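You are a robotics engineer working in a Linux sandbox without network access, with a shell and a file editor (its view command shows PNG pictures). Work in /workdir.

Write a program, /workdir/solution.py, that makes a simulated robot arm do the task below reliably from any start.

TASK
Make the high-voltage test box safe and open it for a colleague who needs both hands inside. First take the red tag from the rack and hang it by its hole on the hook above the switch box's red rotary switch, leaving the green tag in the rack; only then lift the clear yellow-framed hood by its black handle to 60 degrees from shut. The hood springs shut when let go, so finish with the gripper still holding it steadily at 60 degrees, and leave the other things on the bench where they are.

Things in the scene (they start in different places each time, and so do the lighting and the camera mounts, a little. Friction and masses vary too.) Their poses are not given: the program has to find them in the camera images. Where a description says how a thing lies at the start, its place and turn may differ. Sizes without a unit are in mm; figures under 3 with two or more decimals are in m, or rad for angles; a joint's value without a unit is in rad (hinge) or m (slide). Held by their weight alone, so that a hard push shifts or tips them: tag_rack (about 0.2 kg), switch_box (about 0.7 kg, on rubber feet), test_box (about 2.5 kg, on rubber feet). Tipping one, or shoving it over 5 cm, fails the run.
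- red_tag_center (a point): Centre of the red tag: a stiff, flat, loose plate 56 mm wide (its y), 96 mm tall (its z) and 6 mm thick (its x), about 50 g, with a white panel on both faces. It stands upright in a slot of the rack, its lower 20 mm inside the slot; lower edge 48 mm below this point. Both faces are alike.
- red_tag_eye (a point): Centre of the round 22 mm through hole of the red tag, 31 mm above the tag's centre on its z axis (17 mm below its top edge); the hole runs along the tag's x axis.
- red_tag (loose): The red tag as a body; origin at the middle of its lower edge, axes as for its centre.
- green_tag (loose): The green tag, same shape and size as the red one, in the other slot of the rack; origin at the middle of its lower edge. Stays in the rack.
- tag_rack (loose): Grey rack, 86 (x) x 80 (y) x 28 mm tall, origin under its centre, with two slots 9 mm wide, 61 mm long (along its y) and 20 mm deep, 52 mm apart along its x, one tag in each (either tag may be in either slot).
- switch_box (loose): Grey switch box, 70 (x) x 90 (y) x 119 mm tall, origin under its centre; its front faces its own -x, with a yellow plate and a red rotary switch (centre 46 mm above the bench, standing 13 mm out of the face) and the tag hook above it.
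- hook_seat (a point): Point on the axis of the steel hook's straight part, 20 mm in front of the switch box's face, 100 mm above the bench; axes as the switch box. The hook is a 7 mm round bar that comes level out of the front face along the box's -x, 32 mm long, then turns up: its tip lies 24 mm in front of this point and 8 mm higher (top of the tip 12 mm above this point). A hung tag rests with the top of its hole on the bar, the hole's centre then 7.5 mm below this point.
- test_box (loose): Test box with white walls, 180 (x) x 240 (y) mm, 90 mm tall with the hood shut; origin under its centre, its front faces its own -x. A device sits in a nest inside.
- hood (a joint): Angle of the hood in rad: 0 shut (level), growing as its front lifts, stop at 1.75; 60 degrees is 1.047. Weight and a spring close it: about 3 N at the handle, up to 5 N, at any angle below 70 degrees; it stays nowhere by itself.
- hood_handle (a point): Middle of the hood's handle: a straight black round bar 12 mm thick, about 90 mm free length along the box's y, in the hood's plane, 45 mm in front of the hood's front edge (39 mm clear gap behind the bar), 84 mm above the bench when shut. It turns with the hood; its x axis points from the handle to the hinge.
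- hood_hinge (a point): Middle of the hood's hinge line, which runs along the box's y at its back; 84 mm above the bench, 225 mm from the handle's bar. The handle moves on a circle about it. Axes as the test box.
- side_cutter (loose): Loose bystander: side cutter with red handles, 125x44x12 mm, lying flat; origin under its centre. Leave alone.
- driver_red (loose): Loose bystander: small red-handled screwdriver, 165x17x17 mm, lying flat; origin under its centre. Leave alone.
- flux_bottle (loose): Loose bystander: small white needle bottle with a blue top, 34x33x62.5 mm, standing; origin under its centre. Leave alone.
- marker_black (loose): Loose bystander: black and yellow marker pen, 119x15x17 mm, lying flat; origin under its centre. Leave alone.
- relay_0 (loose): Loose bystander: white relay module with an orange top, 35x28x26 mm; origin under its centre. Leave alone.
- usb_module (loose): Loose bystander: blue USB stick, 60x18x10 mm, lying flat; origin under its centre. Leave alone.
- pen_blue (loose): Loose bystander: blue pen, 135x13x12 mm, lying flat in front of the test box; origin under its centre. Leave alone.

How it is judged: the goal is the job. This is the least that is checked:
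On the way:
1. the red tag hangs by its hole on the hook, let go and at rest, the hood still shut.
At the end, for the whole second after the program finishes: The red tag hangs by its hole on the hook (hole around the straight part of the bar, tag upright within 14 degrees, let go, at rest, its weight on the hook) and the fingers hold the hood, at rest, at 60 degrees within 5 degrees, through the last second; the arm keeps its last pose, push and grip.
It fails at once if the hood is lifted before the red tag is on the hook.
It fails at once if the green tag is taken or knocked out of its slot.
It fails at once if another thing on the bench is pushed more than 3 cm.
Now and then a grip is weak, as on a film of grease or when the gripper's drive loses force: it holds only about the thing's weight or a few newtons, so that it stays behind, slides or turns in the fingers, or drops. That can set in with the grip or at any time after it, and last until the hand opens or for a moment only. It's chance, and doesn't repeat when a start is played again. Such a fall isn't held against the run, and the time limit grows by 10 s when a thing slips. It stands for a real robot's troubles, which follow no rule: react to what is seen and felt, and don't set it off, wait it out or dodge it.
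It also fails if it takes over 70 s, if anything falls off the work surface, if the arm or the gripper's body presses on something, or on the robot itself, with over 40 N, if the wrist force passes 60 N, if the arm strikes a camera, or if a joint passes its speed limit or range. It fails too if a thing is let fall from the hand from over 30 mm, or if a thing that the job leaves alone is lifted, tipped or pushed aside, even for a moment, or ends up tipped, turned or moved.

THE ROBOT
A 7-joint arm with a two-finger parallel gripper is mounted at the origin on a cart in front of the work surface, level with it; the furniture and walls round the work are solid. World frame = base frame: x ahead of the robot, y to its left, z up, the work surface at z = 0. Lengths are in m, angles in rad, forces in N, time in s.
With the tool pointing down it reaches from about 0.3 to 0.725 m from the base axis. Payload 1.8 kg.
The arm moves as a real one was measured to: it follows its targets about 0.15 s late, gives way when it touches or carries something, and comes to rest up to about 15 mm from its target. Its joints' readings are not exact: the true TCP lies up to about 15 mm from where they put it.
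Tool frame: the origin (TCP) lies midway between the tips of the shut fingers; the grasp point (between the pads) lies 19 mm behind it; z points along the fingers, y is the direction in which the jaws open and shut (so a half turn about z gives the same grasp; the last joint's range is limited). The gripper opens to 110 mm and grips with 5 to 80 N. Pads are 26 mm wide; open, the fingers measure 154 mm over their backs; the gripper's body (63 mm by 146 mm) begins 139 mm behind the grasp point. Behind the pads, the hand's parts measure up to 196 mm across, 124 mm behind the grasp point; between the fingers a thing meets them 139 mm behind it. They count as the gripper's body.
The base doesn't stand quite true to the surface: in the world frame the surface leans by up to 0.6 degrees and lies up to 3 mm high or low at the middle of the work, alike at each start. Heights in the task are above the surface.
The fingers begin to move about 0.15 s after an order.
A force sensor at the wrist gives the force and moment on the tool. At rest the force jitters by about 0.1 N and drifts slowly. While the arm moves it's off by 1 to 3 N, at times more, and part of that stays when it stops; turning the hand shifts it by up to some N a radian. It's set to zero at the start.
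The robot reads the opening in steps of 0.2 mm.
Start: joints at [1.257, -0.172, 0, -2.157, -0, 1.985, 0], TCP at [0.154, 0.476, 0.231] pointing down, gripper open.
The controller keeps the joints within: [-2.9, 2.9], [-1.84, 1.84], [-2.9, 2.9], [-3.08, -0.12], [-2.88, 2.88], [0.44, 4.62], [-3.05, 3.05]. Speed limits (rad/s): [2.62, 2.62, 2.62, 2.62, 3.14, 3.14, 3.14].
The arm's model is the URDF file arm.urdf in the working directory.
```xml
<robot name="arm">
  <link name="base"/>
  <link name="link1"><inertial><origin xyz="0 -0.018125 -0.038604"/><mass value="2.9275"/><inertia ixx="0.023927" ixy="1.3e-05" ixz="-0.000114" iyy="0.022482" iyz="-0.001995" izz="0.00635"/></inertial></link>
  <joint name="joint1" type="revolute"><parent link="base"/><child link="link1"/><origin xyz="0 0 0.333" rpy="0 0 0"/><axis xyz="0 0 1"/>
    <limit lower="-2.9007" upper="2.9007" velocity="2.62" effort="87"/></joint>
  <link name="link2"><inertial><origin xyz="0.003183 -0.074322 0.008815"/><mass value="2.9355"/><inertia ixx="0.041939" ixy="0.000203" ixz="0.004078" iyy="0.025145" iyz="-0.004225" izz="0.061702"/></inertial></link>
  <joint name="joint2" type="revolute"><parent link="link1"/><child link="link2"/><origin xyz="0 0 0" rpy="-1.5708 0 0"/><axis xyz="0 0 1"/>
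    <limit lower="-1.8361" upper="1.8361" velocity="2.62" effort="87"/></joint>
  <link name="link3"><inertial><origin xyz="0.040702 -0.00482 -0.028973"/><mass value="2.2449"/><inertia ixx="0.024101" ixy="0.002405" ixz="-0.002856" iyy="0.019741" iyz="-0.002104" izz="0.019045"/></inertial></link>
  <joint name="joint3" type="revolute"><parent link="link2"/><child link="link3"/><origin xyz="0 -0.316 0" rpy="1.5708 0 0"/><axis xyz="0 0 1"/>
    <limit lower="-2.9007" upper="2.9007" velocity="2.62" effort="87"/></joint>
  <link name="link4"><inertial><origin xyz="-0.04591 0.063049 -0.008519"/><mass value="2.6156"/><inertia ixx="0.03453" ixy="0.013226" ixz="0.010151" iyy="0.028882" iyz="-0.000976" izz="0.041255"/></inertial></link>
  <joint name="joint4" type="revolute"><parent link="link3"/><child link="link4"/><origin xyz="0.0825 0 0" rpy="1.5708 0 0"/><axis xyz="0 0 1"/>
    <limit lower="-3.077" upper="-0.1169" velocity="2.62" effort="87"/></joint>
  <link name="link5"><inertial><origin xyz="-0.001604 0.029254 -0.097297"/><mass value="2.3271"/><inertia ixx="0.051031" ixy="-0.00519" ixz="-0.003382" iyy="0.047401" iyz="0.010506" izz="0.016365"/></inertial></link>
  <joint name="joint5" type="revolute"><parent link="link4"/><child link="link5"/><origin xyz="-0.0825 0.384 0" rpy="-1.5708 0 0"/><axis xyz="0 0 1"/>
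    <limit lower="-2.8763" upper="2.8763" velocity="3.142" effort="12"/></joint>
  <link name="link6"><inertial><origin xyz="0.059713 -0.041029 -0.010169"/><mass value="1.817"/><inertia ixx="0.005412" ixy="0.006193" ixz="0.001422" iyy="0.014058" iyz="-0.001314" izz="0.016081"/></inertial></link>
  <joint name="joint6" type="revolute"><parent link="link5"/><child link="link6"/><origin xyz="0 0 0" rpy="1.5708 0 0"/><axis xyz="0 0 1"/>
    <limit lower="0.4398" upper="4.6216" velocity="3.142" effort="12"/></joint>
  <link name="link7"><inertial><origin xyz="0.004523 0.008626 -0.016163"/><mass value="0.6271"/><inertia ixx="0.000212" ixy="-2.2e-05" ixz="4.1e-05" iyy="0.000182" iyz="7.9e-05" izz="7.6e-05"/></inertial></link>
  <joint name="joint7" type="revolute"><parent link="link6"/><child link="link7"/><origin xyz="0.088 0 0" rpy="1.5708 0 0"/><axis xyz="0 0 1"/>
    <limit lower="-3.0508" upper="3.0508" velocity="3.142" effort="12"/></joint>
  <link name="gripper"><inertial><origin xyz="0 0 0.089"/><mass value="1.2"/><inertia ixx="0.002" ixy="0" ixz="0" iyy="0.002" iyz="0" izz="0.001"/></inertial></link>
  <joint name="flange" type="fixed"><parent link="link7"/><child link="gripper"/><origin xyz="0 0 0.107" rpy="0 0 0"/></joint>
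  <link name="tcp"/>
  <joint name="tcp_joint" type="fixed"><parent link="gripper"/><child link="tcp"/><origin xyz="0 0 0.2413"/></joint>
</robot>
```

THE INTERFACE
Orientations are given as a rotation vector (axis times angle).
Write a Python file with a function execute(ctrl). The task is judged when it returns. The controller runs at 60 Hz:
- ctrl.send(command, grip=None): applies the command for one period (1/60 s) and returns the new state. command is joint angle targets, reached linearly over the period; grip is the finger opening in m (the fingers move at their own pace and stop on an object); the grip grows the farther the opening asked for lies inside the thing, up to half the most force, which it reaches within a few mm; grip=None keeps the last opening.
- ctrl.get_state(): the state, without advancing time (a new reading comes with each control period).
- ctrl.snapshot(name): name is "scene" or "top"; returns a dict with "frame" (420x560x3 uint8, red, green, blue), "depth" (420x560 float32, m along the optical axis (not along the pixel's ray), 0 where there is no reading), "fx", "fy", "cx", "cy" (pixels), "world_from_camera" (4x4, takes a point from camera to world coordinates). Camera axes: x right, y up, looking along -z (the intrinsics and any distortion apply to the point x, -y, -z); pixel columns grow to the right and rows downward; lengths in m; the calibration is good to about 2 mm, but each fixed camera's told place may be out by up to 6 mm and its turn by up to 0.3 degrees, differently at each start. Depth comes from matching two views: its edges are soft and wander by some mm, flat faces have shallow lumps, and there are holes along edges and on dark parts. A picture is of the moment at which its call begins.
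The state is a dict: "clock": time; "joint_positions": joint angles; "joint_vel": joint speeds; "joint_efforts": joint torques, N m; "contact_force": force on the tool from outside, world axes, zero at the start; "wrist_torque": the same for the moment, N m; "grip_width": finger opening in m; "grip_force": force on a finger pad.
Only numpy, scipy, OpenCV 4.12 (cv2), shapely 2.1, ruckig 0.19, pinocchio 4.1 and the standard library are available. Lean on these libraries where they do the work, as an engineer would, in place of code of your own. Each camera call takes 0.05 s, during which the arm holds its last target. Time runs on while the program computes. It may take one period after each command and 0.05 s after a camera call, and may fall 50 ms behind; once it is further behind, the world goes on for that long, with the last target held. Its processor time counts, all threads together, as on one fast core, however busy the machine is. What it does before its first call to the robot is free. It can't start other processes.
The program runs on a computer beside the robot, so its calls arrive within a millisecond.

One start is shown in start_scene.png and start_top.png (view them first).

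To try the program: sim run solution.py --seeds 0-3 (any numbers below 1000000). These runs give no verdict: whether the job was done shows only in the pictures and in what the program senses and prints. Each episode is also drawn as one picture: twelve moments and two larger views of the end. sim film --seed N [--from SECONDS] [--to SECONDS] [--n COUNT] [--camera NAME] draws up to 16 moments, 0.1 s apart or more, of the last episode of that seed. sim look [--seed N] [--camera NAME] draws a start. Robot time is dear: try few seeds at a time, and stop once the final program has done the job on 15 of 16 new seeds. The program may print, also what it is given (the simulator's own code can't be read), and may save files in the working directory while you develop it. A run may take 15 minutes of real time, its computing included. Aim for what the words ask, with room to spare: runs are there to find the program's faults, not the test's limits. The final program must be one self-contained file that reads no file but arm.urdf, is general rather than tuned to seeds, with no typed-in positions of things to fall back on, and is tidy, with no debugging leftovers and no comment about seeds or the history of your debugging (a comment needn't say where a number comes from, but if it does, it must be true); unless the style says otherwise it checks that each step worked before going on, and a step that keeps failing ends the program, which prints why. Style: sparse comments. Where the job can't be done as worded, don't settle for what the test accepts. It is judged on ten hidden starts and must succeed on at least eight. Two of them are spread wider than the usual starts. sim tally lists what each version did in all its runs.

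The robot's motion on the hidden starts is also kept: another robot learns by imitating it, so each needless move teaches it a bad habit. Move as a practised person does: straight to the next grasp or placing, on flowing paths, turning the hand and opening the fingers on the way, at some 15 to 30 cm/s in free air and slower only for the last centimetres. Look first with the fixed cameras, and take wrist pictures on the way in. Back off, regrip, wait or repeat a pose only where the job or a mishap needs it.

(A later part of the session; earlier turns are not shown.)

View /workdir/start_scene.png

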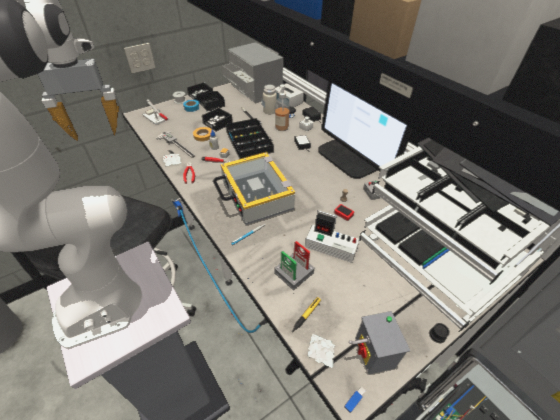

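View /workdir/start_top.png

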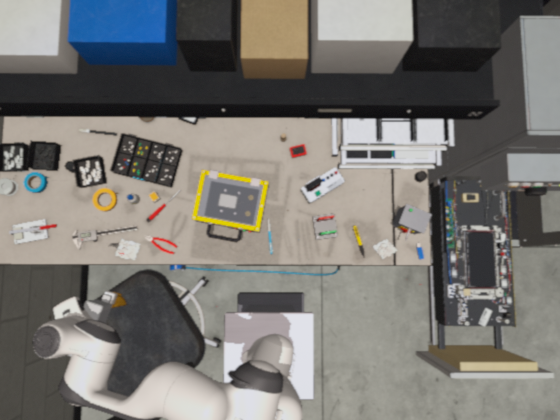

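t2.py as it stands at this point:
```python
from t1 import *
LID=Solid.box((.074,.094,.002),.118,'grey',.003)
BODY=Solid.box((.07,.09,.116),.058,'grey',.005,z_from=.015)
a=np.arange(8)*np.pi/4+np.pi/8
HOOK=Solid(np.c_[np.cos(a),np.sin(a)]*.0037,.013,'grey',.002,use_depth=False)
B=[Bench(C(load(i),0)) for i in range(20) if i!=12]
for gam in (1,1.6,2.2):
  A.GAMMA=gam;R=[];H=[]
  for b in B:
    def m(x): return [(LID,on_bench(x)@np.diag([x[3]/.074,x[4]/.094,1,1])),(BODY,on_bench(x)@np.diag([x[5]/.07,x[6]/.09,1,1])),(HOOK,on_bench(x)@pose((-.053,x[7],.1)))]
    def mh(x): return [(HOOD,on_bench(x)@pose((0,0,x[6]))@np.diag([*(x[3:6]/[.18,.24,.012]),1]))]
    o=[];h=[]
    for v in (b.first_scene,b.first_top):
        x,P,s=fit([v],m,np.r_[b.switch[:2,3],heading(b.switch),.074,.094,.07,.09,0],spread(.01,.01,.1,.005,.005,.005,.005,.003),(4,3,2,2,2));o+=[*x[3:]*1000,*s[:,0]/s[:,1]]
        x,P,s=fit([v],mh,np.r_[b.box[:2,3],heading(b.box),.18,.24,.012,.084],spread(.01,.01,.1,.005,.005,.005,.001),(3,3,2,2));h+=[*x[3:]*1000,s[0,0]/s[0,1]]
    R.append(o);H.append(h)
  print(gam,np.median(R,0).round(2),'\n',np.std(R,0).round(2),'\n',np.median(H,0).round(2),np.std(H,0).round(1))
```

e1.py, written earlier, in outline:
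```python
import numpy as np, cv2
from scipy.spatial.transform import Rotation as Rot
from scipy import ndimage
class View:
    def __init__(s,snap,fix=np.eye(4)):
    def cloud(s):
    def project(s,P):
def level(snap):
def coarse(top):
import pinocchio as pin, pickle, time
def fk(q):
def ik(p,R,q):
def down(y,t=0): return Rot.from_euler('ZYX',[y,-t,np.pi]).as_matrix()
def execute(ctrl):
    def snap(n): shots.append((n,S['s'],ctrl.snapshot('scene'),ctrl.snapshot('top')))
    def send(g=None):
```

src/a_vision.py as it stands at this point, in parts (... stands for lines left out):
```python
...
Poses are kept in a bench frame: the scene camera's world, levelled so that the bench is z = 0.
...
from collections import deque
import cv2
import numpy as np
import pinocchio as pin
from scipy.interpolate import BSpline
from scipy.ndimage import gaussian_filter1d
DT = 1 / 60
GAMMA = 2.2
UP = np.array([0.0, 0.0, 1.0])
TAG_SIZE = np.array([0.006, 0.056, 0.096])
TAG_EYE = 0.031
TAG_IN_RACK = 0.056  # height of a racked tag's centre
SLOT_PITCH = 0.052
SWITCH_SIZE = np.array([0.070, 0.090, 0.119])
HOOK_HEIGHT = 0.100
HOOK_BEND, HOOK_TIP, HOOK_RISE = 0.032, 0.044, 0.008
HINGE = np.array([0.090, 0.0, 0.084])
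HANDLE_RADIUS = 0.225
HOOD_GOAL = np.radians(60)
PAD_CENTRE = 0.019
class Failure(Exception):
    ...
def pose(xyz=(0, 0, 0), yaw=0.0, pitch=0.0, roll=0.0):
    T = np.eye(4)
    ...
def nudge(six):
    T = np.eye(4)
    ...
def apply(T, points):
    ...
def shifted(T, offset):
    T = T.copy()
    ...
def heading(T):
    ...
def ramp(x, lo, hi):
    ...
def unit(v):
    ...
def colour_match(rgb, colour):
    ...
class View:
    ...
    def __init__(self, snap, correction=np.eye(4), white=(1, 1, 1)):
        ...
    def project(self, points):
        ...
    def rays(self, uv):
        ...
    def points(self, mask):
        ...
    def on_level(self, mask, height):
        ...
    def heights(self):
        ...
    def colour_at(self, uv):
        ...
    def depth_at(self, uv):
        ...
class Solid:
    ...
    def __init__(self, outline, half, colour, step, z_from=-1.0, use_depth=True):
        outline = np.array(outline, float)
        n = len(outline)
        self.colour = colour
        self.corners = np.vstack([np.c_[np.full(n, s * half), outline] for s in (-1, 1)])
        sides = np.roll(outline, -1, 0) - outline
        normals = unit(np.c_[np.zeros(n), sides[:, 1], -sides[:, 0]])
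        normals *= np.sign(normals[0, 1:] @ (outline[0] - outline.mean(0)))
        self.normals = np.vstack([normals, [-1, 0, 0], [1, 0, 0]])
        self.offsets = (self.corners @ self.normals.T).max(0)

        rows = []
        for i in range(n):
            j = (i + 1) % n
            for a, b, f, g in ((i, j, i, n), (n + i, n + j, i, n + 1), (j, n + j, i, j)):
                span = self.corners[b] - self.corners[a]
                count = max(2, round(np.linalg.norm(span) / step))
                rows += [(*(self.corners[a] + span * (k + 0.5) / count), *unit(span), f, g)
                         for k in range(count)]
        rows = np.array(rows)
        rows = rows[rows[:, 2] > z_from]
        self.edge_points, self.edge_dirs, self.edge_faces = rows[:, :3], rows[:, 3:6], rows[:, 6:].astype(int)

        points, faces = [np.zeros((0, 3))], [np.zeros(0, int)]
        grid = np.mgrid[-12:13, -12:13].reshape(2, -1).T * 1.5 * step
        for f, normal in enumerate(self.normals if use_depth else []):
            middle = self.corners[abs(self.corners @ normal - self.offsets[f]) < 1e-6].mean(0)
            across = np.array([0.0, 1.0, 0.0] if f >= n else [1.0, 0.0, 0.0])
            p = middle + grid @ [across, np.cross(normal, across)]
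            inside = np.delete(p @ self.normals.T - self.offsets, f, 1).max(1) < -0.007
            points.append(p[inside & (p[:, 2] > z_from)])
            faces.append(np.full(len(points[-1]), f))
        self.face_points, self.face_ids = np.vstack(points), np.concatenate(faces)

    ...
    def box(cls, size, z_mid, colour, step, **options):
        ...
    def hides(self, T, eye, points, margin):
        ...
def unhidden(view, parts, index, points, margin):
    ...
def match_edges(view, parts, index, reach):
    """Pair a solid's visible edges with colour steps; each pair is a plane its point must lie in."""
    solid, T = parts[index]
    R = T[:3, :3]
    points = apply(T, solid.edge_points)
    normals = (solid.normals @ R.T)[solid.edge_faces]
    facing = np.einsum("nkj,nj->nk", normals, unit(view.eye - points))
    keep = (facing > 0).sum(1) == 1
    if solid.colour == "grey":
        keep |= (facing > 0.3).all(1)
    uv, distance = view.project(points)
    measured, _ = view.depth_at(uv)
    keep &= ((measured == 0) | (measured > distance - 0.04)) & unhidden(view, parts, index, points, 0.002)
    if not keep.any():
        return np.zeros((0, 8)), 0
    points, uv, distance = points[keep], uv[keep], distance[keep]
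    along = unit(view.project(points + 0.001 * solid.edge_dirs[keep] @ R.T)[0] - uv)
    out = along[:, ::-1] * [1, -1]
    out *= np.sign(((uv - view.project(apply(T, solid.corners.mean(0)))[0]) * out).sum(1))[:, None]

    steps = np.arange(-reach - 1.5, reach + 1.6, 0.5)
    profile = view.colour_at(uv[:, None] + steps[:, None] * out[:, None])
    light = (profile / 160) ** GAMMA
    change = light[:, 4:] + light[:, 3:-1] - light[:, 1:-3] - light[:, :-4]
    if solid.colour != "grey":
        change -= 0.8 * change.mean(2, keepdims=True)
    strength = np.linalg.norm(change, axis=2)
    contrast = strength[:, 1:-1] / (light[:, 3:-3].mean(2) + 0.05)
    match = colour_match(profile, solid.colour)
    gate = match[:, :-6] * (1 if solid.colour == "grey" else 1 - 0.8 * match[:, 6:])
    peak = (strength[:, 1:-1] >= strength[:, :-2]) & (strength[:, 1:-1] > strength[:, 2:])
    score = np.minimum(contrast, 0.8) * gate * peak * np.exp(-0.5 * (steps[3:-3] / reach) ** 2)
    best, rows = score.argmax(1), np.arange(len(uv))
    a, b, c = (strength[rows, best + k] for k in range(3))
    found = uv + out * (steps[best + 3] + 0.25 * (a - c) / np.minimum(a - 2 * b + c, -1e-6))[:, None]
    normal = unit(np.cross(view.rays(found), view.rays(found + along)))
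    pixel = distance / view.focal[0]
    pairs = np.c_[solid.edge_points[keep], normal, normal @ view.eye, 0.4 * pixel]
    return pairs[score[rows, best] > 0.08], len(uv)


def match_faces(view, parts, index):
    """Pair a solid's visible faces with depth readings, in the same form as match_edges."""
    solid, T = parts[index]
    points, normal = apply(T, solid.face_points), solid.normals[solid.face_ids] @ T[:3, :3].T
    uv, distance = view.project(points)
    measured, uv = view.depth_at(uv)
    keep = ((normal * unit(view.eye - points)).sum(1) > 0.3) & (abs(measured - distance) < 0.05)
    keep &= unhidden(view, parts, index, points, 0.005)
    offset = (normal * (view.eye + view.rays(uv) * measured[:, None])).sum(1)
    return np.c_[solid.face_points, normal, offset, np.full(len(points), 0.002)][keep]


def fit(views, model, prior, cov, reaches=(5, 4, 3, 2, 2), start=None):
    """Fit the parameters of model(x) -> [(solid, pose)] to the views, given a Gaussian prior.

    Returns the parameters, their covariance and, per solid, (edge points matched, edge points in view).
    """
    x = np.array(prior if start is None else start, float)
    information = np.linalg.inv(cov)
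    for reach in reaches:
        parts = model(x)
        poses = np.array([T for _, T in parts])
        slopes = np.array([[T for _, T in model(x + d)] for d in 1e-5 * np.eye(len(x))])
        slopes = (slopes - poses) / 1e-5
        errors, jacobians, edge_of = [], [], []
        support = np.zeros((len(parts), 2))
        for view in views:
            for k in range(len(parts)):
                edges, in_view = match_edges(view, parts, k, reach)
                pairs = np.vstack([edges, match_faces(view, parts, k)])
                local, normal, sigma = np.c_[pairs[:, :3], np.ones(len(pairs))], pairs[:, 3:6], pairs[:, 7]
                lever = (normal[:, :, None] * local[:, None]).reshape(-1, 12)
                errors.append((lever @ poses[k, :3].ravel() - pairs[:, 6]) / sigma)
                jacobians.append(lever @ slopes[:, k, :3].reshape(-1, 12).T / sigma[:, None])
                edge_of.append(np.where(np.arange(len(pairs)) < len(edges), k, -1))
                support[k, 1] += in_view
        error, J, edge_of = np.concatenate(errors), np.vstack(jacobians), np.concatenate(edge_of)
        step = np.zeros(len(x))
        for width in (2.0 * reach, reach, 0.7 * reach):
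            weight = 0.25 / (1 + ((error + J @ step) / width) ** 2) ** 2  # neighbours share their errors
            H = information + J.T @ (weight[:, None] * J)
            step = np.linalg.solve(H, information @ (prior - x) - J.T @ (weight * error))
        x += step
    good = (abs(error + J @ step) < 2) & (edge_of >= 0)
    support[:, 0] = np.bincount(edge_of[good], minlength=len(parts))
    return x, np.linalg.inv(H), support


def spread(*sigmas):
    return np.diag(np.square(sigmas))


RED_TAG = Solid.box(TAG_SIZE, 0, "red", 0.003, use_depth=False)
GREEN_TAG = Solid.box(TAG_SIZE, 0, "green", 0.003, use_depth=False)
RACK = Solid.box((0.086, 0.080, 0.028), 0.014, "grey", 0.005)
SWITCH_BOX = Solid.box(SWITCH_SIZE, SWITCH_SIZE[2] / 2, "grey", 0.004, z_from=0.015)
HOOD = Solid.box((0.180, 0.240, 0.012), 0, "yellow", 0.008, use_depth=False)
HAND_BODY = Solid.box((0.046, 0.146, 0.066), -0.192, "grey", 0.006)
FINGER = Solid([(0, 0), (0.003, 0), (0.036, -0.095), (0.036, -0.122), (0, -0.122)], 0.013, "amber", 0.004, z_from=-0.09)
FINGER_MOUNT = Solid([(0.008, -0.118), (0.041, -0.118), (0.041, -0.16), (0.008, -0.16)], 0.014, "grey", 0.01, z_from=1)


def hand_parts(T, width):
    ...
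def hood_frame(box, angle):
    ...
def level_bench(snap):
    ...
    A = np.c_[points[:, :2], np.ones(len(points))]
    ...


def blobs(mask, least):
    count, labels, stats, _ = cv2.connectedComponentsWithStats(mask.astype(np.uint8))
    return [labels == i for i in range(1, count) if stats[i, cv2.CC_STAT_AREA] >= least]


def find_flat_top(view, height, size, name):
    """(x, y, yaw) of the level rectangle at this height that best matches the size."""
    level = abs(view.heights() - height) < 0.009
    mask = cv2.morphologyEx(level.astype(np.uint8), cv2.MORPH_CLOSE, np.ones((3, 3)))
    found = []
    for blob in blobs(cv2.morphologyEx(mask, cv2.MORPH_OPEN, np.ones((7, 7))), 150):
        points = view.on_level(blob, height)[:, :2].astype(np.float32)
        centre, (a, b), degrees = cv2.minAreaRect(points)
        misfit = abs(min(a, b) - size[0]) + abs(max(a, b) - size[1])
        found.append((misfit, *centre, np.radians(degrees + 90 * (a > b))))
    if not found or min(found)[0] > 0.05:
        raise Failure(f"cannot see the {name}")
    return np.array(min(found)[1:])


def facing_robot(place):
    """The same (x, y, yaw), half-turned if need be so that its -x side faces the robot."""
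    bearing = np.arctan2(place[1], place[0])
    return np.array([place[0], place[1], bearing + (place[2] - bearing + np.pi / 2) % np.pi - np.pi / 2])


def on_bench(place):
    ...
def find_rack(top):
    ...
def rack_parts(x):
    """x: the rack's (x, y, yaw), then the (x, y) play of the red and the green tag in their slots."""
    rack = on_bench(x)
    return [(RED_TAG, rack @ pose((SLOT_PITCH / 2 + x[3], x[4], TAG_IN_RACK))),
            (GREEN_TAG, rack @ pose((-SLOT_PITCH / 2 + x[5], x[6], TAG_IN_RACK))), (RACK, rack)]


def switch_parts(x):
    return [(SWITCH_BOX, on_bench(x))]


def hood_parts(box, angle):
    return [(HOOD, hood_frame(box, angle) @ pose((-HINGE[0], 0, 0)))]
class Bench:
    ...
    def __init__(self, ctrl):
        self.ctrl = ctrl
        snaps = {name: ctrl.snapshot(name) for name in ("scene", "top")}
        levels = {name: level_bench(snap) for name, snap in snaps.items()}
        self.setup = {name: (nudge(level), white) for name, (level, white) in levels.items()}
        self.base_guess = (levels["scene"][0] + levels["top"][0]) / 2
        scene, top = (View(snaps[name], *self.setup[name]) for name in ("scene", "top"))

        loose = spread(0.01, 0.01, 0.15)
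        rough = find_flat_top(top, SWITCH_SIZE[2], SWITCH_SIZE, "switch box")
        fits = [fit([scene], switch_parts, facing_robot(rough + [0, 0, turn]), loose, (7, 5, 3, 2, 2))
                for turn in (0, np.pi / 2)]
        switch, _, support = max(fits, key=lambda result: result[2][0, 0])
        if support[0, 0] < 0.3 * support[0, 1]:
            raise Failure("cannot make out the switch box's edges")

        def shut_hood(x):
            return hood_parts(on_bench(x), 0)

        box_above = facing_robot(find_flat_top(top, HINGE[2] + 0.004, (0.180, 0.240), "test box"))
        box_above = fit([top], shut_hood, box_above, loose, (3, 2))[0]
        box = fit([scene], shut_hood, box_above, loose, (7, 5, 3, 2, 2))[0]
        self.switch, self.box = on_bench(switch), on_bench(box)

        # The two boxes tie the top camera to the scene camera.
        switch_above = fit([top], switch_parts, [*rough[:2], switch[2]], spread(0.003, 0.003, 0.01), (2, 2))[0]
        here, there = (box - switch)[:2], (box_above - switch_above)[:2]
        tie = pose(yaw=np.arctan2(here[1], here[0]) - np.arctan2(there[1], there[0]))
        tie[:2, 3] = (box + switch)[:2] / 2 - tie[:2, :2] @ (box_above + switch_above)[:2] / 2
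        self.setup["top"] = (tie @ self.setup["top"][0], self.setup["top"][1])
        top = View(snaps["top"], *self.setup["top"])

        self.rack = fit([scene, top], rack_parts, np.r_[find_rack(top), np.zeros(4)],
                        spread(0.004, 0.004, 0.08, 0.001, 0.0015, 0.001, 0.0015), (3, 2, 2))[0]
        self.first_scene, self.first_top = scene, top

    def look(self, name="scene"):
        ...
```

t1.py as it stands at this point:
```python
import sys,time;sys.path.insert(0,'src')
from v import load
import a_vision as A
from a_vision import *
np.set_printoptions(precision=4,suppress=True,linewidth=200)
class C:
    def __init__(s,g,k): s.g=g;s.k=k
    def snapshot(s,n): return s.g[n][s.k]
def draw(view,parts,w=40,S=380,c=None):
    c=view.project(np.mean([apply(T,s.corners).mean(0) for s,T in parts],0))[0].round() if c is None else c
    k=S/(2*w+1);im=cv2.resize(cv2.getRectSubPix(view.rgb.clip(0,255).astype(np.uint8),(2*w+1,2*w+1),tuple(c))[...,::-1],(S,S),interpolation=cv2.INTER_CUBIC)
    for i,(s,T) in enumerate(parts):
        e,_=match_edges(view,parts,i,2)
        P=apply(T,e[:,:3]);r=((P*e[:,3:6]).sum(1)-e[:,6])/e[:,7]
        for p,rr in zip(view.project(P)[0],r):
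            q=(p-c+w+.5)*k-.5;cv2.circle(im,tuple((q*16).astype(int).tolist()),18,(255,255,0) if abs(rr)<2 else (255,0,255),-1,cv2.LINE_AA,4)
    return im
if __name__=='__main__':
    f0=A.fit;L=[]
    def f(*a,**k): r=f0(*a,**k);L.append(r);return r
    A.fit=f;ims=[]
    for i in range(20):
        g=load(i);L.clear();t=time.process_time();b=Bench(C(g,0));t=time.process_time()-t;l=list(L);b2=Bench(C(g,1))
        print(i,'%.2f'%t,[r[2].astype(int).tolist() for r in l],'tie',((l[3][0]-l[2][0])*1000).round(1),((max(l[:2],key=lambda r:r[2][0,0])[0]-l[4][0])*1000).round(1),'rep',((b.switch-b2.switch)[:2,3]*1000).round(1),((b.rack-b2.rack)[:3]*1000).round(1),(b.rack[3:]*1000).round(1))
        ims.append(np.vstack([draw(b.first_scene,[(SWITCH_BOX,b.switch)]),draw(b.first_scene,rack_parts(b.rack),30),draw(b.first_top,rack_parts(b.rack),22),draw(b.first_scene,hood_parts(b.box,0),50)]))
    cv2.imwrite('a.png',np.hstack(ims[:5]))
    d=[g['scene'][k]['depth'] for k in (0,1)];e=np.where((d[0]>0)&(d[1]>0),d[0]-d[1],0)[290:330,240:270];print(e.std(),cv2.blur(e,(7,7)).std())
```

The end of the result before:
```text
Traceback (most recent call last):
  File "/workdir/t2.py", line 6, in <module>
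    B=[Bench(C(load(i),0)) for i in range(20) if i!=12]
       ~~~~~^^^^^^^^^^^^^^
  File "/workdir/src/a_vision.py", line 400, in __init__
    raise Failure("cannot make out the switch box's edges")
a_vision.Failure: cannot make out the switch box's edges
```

```bash
cd /workdir; sed -i 's/support\[0, 0\] < 0.3/support[0, 0] < 0.1/' src/a_vision.py; export OMP_NUM_THREADS=1 OPENBLAS_NUM_THREADS=1; python t2.py
```

```text
1 [73.07 93.24 67.85 88.68  0.31  0.93  0.9   0.69 73.85 92.94 71.08 89.96 -0.46  0.91  0.77  0.57] 
 [1.37 1.43 2.83 2.78 2.79 0.17 0.16 0.2  4.38 2.   4.11 2.64 2.37 0.23 0.14 0.16] 
 [177.95 238.29   8.03  83.9    0.88 177.92 237.73  11.35  83.97   0.91] [0.8 1.  1.2 0.  0.  0.4 0.7 0.3 0.  0. ]
1.6 [72.63 93.15 67.99 89.    0.25  0.94  0.9   0.69 73.43 92.56 70.93 90.03 -0.52  0.91  0.83  0.69] 
 [1.3  1.47 3.15 2.65 3.15 0.18 0.14 0.19 4.33 1.64 3.96 2.75 2.24 0.22 0.13 0.16] 
 [178.75 237.44   6.17  83.91   0.88 178.75 239.09  11.84  83.99   0.92] [1.  1.3 1.3 0.  0.  0.4 0.7 0.2 0.  0. ]
2.2 [72.53 93.17 68.58 89.45  0.13  0.95  0.91  0.72 73.01 92.21 70.83 89.91 -0.45  0.93  0.85  0.69] 
 [1.1  0.99 2.92 2.53 2.26 0.19 0.15 0.18 4.19 1.16 4.23 2.23 2.2  0.22 0.13 0.17] 
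 [178.79 237.05   5.53  83.91   0.89 178.74 239.43  11.93  83.99   0.93] [1.2 1.3 1.5 0.  0.  0.4 0.7 0.2 0.  0. ]
```

```bash
cd /workdir; python - <<'E'
s=open('src/a_vision.py').read()
s=s.replace('''SWITCH_BOX = Solid.box(SWITCH_SIZE, SWITCH_SIZE[2] / 2, "grey", 0.004, z_from=0.015)
HOOD = Solid.box((0.180, 0.240, 0.012)''','''SWITCH_LID = Solid.box((0.0725, 0.0925, 0.002), 0.118, "grey", 0.003)
SWITCH_BODY = Solid.box((0.070, 0.090, 0.116), 0.058, "grey", 0.005, z_from=0.015)
HOOD = Solid.box((0.179, 0.238, 0.007)''')
s=s.replace("return [(SWITCH_BOX, on_bench(x))]","return [(SWITCH_LID, on_bench(x)), (SWITCH_BODY, on_bench(x))]")
a=s.index("def find_flat_top");b=s.index("def facing_robot")
s=s[:a]+'''def flat_tops(view, height, size):
    """(x, y, yaw) of the level rectangles of about this height and size within reach, best first."""
    level = abs(view.heights() - height) < 0.007
    mask = cv2.morphologyEx(level.astype(np.uint8), cv2.MORPH_CLOSE, np.ones((3, 3)))
    mask = cv2.morphologyEx(mask, cv2.MORPH_OPEN, cv2.getStructuringElement(cv2.MORPH_ELLIPSE, (7, 7)))
    found = []
    for blob in blobs(mask, 250):
        points = view.on_level(blob, height)[:, :2].astype(np.float32)
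        centre, (a, b), degrees = cv2.minAreaRect(points)
        misfit = abs(min(a, b) - size[0]) + abs(max(a, b) - size[1])
        if misfit < 0.06 and np.hypot(*centre) < 0.9:
            found.append((misfit, *centre, np.radians(degrees + 90 * (a > b))))
    return [np.array(place[1:]) for place in sorted(found)]


'''+s[b:]
s=s.replace('''def switch_parts''','''def find_on_bench(view, model, guesses, name):
    """Refine guesses of (x, y, yaw) in turn until the model's edges match the picture."""
    best, best_share = None, 0.5
    for guess in guesses:
        place, _, support = fit([view], model, facing_robot(guess), spread(0.01, 0.01, 0.15), (5, 4, 3, 2, 2))
        share = support[0, 0] / max(support[0, 1], 30)
        if share > best_share:
            best, best_share = place, share
        if share > 0.85:
            break
    if best is None:
        raise Failure(f"cannot find the {name}")
    return best


def shut_hood_parts(x):
    return hood_parts(on_bench(x), 0)


def switch_parts''')
a=s.index("        loose = spread(0.01");b=s.index("        self.switch, self.box = on")
s=s[:a]+'''        tops = flat_tops(scene, SWITCH_SIZE[2], SWITCH_SIZE)[:2]
        guesses = [place + [0, 0, turn] for place in tops for turn in (0, np.pi / 2, 0.25, -0.25)]
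        switch = find_on_bench(scene, switch_parts, guesses, "switch box")
        box_above = find_on_bench(top, shut_hood_parts, flat_tops(top, HINGE[2], (0.18, 0.24)), "test box")
        guesses = [box_above, *flat_tops(scene, HINGE[2], (0.18, 0.24))]
        box = find_on_bench(scene, shut_hood_parts, guesses, "test box")
'''+s[b:]
s=s.replace("fit([top], switch_parts, [*rough[:2], switch[2]], spread(0.003, 0.003, 0.01), (2, 2))[0]","fit([top], switch_parts, switch + box_above - box, spread(0.004, 0.004, 0.01), (4, 3, 2))[0]")
open('src/a_vision.py','w').write(s)
s=open('t1.py').read()
a=s.index("        print(i,'%.2f'");b=s.index("        ims.append")
s=s[:a]+'''        print(i,'%.2f'%t,[(r[2][:,0]/r[2][:,1]).round(2).tolist() for r in l],'tie',(b.setup['top'][0][:2,3]*1000).round(1),'rep',((b.switch-b2.switch)[:2,3]*1000).round(1),((b.rack-b2.rack)[:3]*1000).round(1),(b.rack[3:]*1000).round(1))
'''+s[b:]
s=s.replace("[(SWITCH_BOX,b.switch)]","[(SWITCH_LID,b.switch),(SWITCH_BODY,b.switch)]").replace("ims[:5]","[ims[k] for k in (0,8,12,14,18)]")
open('t1.py','w').write(s)
E
export OMP_NUM_THREADS=1 OPENBLAS_NUM_THREADS=1; python t1.py
```

View /workdir/a.png

```text
0 0.34 [[0.94, 0.97], [0.94], [0.88], [0.91, 0.89], [0.96, 0.91, 0.75]] tie [ 9.2 -2.4] rep [-0.3 -0. ] [-0.   0.1 -1.4] [1.4 1.6 1.3 0.7]
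1 0.34 [[0.94, 0.87], [0.9], [0.85], [0.92, 0.84], [0.88, 0.86, 0.81]] tie [ 2.6 10.2] rep [-0. -0.] [-0.1 -0.1 -3.1] [1.3 1.5 1.1 1.3]
2 0.32 [[0.97, 0.53], [0.93], [0.9], [0.93, 0.8], [0.78, 0.89, 0.68]] tie [-3.4  1. ] rep [-0.2 -0. ] [-0.1  0.2  0.2] [ 0.9 -0.1  1.1  0.5]
3 0.33 [[0.93, 0.5], [0.91], [0.83], [0.84], [0.95, 0.86], [0.77, 0.87, 0.55]] tie [-5.6  6.6] rep [-0.  0.] [-0.2 -0.  -0.4] [1.6 1.3 1.6 2.1]
4 0.31 [[0.96, 0.92], [0.91], [0.89], [0.96, 0.92], [0.84, 0.82, 0.76]] tie [3.3 0.5] rep [0. 0.] [0.1 0.1 4. ] [1.5 1.8 0.9 2. ]
5 0.30 [[0.92, 0.83], [0.92], [0.9], [0.9, 0.85], [0.74, 0.78, 0.6]] tie [4.1 1.3] rep [ 0. -0.] [-0.   0.   1.1] [ 1.1 -3.8  1.1 -3. ]
6 0.32 [[0.88, 0.89], [0.89], [0.9], [0.97, 0.9], [0.84, 0.78, 0.59]] tie [ 5.8 12.2] rep [0.1 0. ] [ 0.1  0.1 -1.1] [-0.5 -3.2 -0.9 -2. ]
7 0.28 [[0.97, 0.82], [0.94], [0.87], [0.93, 0.9], [0.82, 0.8, 0.77]] tie [-3.1  9.5] rep [-0.2 -0.1] [-0.1 -0.1  0.6] [-1.3 -2.1 -1.2 -1.9]
8 0.50 [[0.83, 0.75], [0.61, 0.72], [0.83, 0.76], [0.83, 0.78], [0.65, 0.22], [0.47, 0.46], [0.63, 0.21], [0.4, 0.46], [0.93], [0.86], [0.91, 0.78], [0.84, 0.86, 0.79]] tie [2.5 5.8] rep [-0.  -0.1] [-0.1 -0.1  0.2] [0.4 0.8 0.3 0.8]
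9 0.25 [[0.92, 0.91], [0.89], [0.86], [0.85, 0.8], [0.84, 0.88, 0.62]] tie [11.9  7.7] rep [-0.1  0.2] [-0.   0.1  1.4] [-0.5 -2.5 -0.8 -2. ]
10 0.27 [[0.98, 0.98], [0.91], [0.91], [0.93, 0.84], [0.84, 0.88, 0.69]] tie [-7.1  7.3] rep [-0.1 -0.2] [-0.3 -0.3 -1. ] [0.4 2.  0.  2.6]
11 0.26 [[0.98, 0.88], [0.91], [0.83], [0.81], [0.96, 0.76], [0.82, 0.87, 0.65]] tie [4.8 6. ] rep [-0.   0.1] [-0.1  0.   0.4] [-0.3 -1.1 -0.5 -0.3]
12 0.26 [[0.97, 0.68], [0.92], [0.77], [0.8], [0.97, 0.92], [0.85, 0.87, 0.77]] tie [ 0.  -4.2] rep [-0.2 -0.4] [ 0.1 -0.   0.1] [ 0.3  1.7 -0.3  0.8]
13 0.35 [[0.97, 0.94], [0.91], [0.91], [0.89, 0.8], [0.83, 0.86, 0.68]] tie [1.3 1.8] rep [-0.2  0.1] [-0.2 -0.2 -1.6] [0.3 1.7 0.4 2. ]
14 0.27 [[0.87, 0.94], [0.9], [0.88], [0.95, 0.87], [0.89, 0.8, 0.69]] tie [-4.5  7.2] rep [-0.1 -0.1] [ 0.1  0.4 -0.3] [ 0.   0.4 -0.5 -0.5]
15 0.31 [[0.95, 0.88], [0.87], [0.86], [0.96, 0.82], [0.7, 0.8, 0.82]] tie [5.1 3.1] rep [-0.2  0.3] [-0.1  0.1 -1.8] [-0.8 -1.  -1.2 -1.7]
16 0.32 [[0.91, 0.87], [0.91], [0.81], [0.84], [0.97, 0.85], [0.84, 0.84, 0.49]] tie [5.4 1.3] rep [0.1 0.1] [ 0.  -0.1 -0.6] [-0.2 -0.7 -0.1 -0.6]
17 0.30 [[0.97, 1.0], [0.92], [0.88], [0.96, 0.91], [0.82, 0.86, 0.68]] tie [11.2 16.1] rep [0.3 0.2] [-0.  -0.1  1.3] [0.4 2.7 0.5 3.5]
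18 0.34 [[0.92, 0.79], [0.91], [0.87], [0.92, 0.76], [0.91, 0.81, 0.77]] tie [-10.3   0.3] rep [-0.1 -0.3] [ 0.1 -0.1  1.5] [-0.8 -2.3 -0.5 -1.1]
19 0.34 [[0.94, 0.74], [0.94], [0.86], [0.89, 0.55], [0.79, 0.89, 0.71]] tie [ 2.4 -0.6] rep [-0.1  0.1] [-0.1 -0.1 -0.3] [-0.5 -0.7 -0.7 -1.5]
0.00637767 0.0018523948
```

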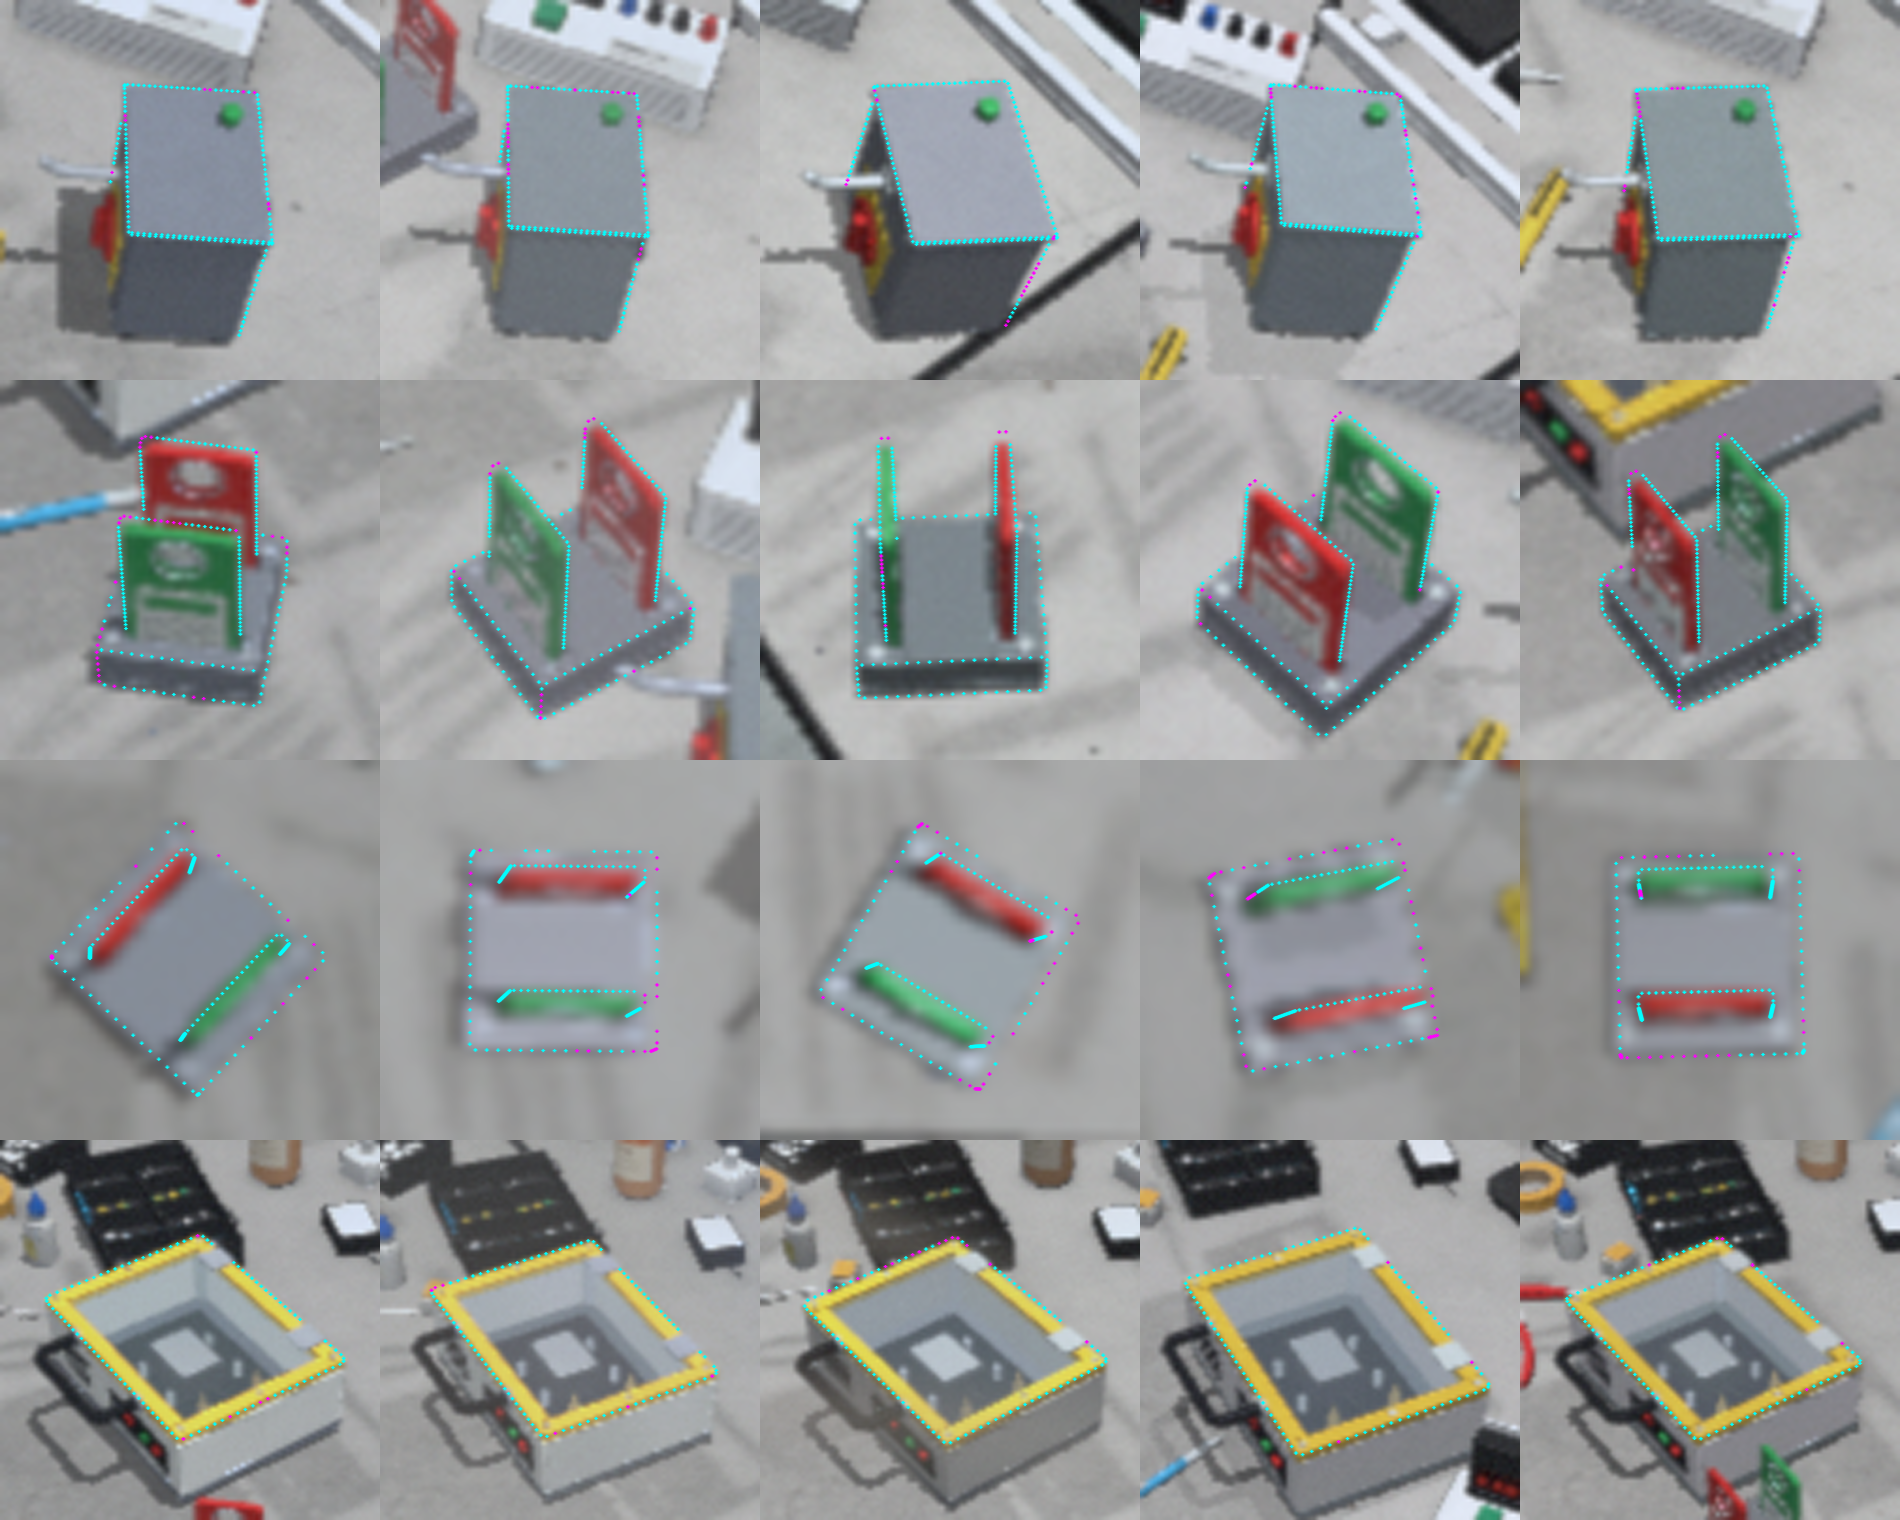

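```bash
cd /workdir; python - <<'E'
s=open('src/a_vision.py').read()
s=s.replace('''    along = unit(view.project(points + 0.001 * solid.edge_dirs[keep] @ R.T)[0] - uv)
''','''    stride = view.project(points + solid.edge_steps[keep] @ R.T)[0] - uv
    along = unit(stride)
''').replace('''    pixel = distance / view.focal[0]
    pairs = np.c_[solid.edge_points[keep], normal, normal @ view.eye, 0.4 * pixel]''','''    crowding = 1 / np.clip(np.linalg.norm(stride, axis=1), 0.05, 1.5)
    pairs = np.c_[solid.edge_points[keep], normal, normal @ view.eye, 0.4 * distance / view.focal[0], 0.2 / crowding]''')
s=s.replace("    crowding = 1 / np.clip(np.linalg.norm(stride, axis=1), 0.05, 1.5)\n","    share = 0.2 * np.minimum(np.linalg.norm(stride, axis=1), 1.5)  # neighbours share their errors\n").replace("0.2 / crowding","share")
s=s.replace("*unit(span), f, g","*span / count, f, g").replace("self.edge_dirs","self.edge_steps").replace("np.zeros((0, 8))","np.zeros((0, 9))")
s=s.replace("np.full(len(points), 0.002)][keep]","np.tile([0.002, 0.25], (len(points), 1))][keep]")
s=s.replace("errors, jacobians, edge_of = [], [], []","errors, jacobians, shares, edge_of = [], [], [], []").replace("                edge_of.append(","                shares.append(pairs[:, 8])\n                edge_of.append(")
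s=s.replace("weight = 0.25 / (1 + ((error + J @ step) / width) ** 2) ** 2  # neighbours share their errors","weight = np.concatenate(shares) / (1 + ((error + J @ step) / width) ** 2) ** 2")
open('src/a_vision.py','w').write(s)
E
cat > t3.py <<'E'
from t1 import *
import glob,pickle
from e1 import fk
R=[]
for i in range(20):
    b=Bench(C(load(i),0));sg=np.sign(np.cos(b.rack[2]))
    def m(x):
        p=rack_parts(x);return [(s,T@pose((0,0,x[7]))@np.diag([x[8],x[9],1,1]) if k<2 else T) for k,(s,T) in enumerate(p)]
    x,P,s=fit([b.first_scene],m,np.r_[b.rack[:3],0,0,0,0,0,1,1],spread(.004,.004,.08,.002,.002,.002,.002,.003,.3,.05),(3,2,2))
    R.append([*(x[3:7]*sg*1000),x[7]*1000,x[8]*6,x[9]*56,*b.rack[3:]*sg*1000,*(m(x)[0][1]-rack_parts(b.rack)[0][1])[:2,3]*1000])
print(np.mean(R,0).round(1),np.std(R,0).round(1))
ims=[];ALL=[]
for f in sorted(glob.glob('data/e1_*')):
    o,log,shots=pickle.load(open(f,'rb'));b=Bench(C({'scene':[shots[0][2]],'top':[shots[0][3]]},0));r=[]
    for n,s,sc,tp in shots:
        v=View(sc,*b.setup['scene']);T=nudge(b.base_guess)@fk(s['joint_positions']);w=s['grip_width']
        def H(x): D=nudge(x);D[:3,3]+=T[:3,3]-D[:3,:3]@T[:3,3];return D@T
        t=time.process_time();x,P,su=fit([v],lambda x:hand_parts(H(x),w),np.zeros(6),spread(.01,.01,.01,.015,.015,.015),(7,5,3,2,2))
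        print(n,(x*1000).round(1),(np.diag(P)**.5*1000).round(1),su[:3].astype(int).tolist(),round(time.process_time()-t,3))
        r.append(draw(v,hand_parts(H(x),w),60,450));ALL.append((v,H(x),w))
    ims.append(np.hstack([r[k] for k in (0,2,7,10)]))
cv2.imwrite('a.png',np.vstack(ims))
pickle.dump(ALL,open('data/hands.pkl','wb'))
E
export OMP_NUM_THREADS=1 OPENBLAS_NUM_THREADS=1; python t3.py
```

View /workdir/a.png

```text
[ 0.1 -0.1  0.1 -0.2 -0.4  6.6 55.2  0.3  0.2  0.3  0.1 -0.7 -1.2] [0.3 0.3 0.3 0.2 0.6 0.5 0.7 0.2 0.9 0.3 1.  0.3 0.7]
start [-6.9 -4.3  5.4  0.5 19.3 11.1] [0.5 1.5 0.4 7.9 4.6 8.1] [[71, 87], [29, 54], [31, 54]] 0.084
mid [-11.5  -3.3   4.5  -4.6  22.6  10.1] [0.7 1.3 0.8 6.5 4.2 4.5] [[70, 103], [36, 54], [39, 54]] 0.09
above [-10.9   4.5   2.1  13.2  17.5   8.4] [0.7 0.6 0.7 3.2 3.8 4.4] [[78, 107], [31, 54], [39, 54]] 0.091
down [-9.8  6.   0.4 12.7 13.3  7.5] [0.9 0.7 0.9 3.9 4.7 5.1] [[77, 102], [12, 42], [34, 54]] 0.08
grip [-9.9  6.2  0.6 14.2 15.1  0.6] [0.9 0.7 0.8 3.7 4.7 5.6] [[80, 104], [30, 53], [14, 47]] 0.073
lift [-9.2  4.9  0.7 17.2 16.7  5.3] [0.8 0.7 0.7 3.6 4.2 5.3] [[77, 109], [27, 54], [17, 54]] 0.084
over [-9.1  6.   2.  16.7 18.  10. ] [0.7 0.7 1.1 2.9 3.5 4. ] [[74, 95], [25, 48], [27, 46]] 0.094
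front [-9.8  6.8  3.9 18.6 12.2 16.4] [0.7 0.7 1.2 3.2 4.1 5.3] [[61, 77], [24, 41], [31, 41]] 0.078
tilt [ -8.1   1.4   3.6 -13.6   3.4   3.5] [ 1.3  1.4  1.5  8.1  6.1 12. ] [[33, 40], [10, 41], [0, 0]] 0.075
tilt- [-9.3  7.9  2.4 20.5 15.9  8.7] [0.8 0.6 0.9 3.3 4.4 5.3] [[70, 95], [21, 45], [28, 54]] 0.092
handle [-8.6 -1.6  5.4  4.5 11.1 -1. ] [0.7 1.4 0.5 7.2 4.4 8.8] [[67, 100], [30, 54], [23, 54]] 0.092
start [-4.1 -0.6 -2.9  4.1  8.3 15.3] [0.5 1.5 0.5 8.1 4.4 7.9] [[59, 84], [30, 54], [31, 54]] 0.091
mid [-4.1  5.1 -2.5 21.5 10.8 11.4] [0.7 1.1 0.5 6.4 4.5 6.8] [[60, 92], [24, 54], [27, 54]] 0.074
above [-5.5  4.5 -5.4 11.7 18.5  2.9] [0.8 1.1 0.6 6.  4.4 7. ] [[70, 91], [25, 48], [28, 54]] 0.081
down [-5.5  5.1 -5.3 11.6 10.8  4.9] [0.8 1.  0.6 6.  4.7 6.9] [[73, 96], [22, 48], [34, 54]] 0.082
grip [-5.   5.3 -4.4 15.2  8.3  1. ] [0.9 1.2 0.7 6.8 5.4 8. ] [[64, 96], [16, 41], [18, 54]] 0.081
lift [-4.1  5.9 -4.7 22.3 14.2 12.7] [0.8 1.1 0.5 6.3 4.7 8.2] [[67, 97], [19, 48], [16, 54]] 0.082
over [-2.4  6.  -4.4 22.7 19.8  2.6] [ 0.9  0.9  1.1  3.9  3.9 12.5] [[33, 55], [53, 54], [0, 0]] 0.074
front [-4.2  6.4 -3.1 22.2 20.6  9. ] [ 0.9  0.9  1.2  4.1  4.4 12.3] [[33, 55], [42, 44], [0, 0]] 0.071
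tilt [-5.5  4.  -4.6 14.5 18.5 -7.8] [0.6 0.9 1.1 5.2 2.9 5.5] [[61, 78], [31, 54], [31, 33]] 0.077
tilt- [-4.   7.2 -2.6 20.6 10.7 28.5] [0.9 0.8 1.2 3.5 4.9 5.6] [[45, 61], [31, 54], [22, 28]] 0.079
handle [-4.8  2.1 -3.9  4.9 15.1  3.5] [0.8 1.3 0.5 7.  4.7 8.5] [[81, 98], [19, 54], [23, 54]] 0.082
```

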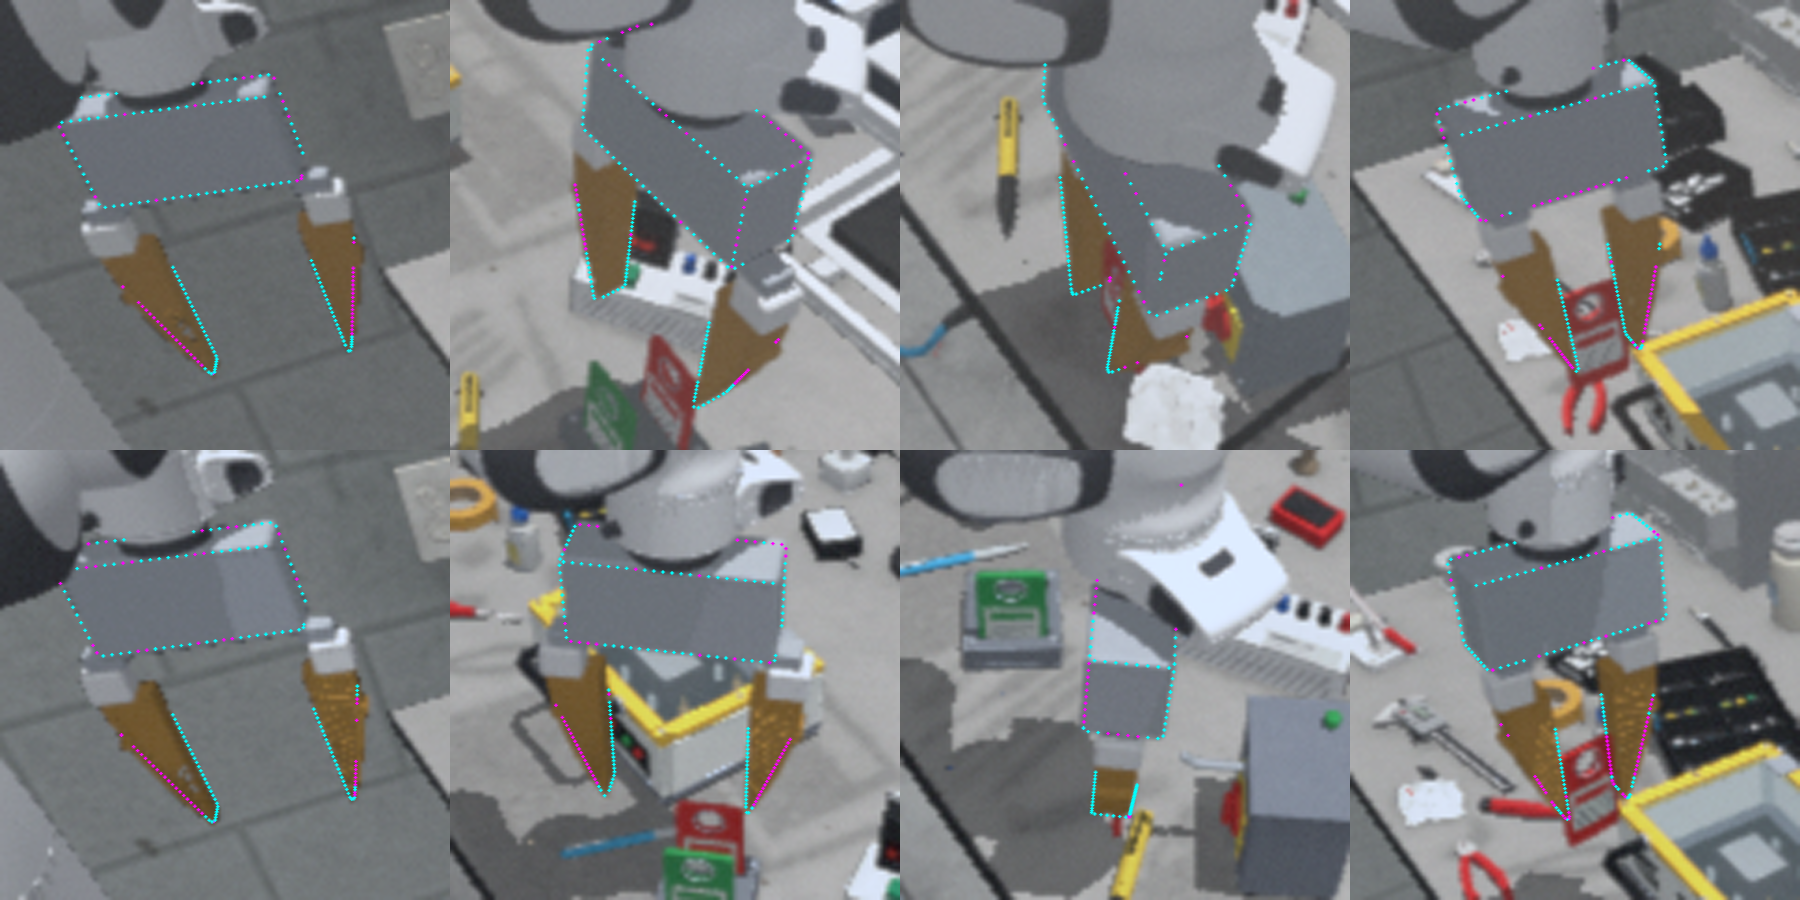

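```bash
cd /workdir; cat > t4.py <<'E'
from t1 import *
import pickle
ALL=pickle.load(open('data/hands.pkl','rb'))
def mk(p):
    A.HAND_BODY=Solid.box(p[:3],p[3],'grey',.006)
    t0,t1,t2,hw,yi,zt=p[4:]
    A.FINGER=Solid([(yi,zt),(t0,zt),(t1,-.04),(t2,-.085),(t2,-.122),(yi,-.122)],hw,'amber',.004,z_from=-.08)
p=np.array([.046,.146,.066,-.192,.004,.022,.038,.013,0,0])
Ts=[a[1] for a in ALL]
for it in range(5):
    mk(p);HH=np.diag(1/np.array([.003,.001,.003,.003,.003,.003,.003,.001,.002,.0003])**2);gg=np.zeros(10);base=A.hand_parts(np.eye(4),0)[:2]
    sol=[]
    for k in range(10):
        d=np.zeros(10);d[k]=1e-6;mk(p+d);sol.append((A.HAND_BODY,A.FINGER))
    mk(p);body,fing=A.HAND_BODY,A.FINGER;sup=0
    for i,(v,_,w) in enumerate(ALL):
        x,P,su=fit([v],lambda x:A.hand_parts(Ts[i]@nudge(x),w),np.zeros(6),spread(.01,.01,.01,.015,.015,.015),(3,2));Ts[i]=Ts[i]@nudge(x);parts=A.hand_parts(Ts[i],w);sup=sup+su[:3]
        Js=[];es=[];ws=[]
        for k in range(3):
            S,T=parts[k];pr=np.vstack([match_edges(v,parts,k,2)[0],match_faces(v,parts,k)])
            if not len(pr): continue
            al=np.vstack([S.edge_points,S.face_points]);idx=np.abs(pr[:,None,:3]-al).sum(2).argmin(1)
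            W=apply(T,pr[:,:3]);n=pr[:,3:6];e=((W*n).sum(1)-pr[:,6])/pr[:,7];nl=n@T[:3,:3]
            Jsh=np.stack([((np.vstack([s[min(k,1)].edge_points,s[min(k,1)].face_points])[idx]-al[idx])*nl).sum(1)/1e-6 if len(s[min(k,1)].face_points)==len(S.face_points) and len(s[min(k,1)].edge_points)==len(S.edge_points) else np.zeros(len(e)) for s in sol],1)
            Js.append(np.c_[Jsh,n,np.cross(W-Ts[i][:3,3],n)]/pr[:,7:8]);es.append(e);ws.append(pr[:,8]/(1+(e/2)**2)**2)
        J=np.vstack(Js);e=np.concatenate(es);w=np.concatenate(ws);H=J.T@(w[:,None]*J);g=J.T@(w*e);H[10:,10:]+=np.eye(6)*1e4
        K=H[:10,10:]@np.linalg.inv(H[10:,10:]);HH+=H[:10,:10]-K@H[10:,:10];gg+=g[:10]-K@g[10:]
    p-=np.linalg.solve(HH,gg);print((p*1000).round(1),sup[:,0]/sup[:,1])
E
export OMP_NUM_THREADS=1 OPENBLAS_NUM_THREADS=1; python t4.py
```

```text
[  46.8  145.7   67.5 -194.3    3.8   22.7   38.4   13.    -0.    -0.6] [0.7432 0.8181 0.8016]
[  47.3  145.5   68.5 -195.6    3.8   22.8   38.6   13.    -0.1   -0.6] [0.7673 0.85   0.8217]
[  47.6  145.3   69.  -196.6    3.7   22.8   38.6   13.    -0.2   -0.5] [0.7818 0.8667 0.8286]
[  47.8  145.2   69.3 -197.3    3.6   22.7   38.6   13.    -0.2   -0.5] [0.7885 0.8735 0.825 ]
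[  47.9  145.1   69.5 -197.8    3.5   22.7   38.5   13.    -0.1   -0.5] [0.7907 0.8682 0.8225]
```

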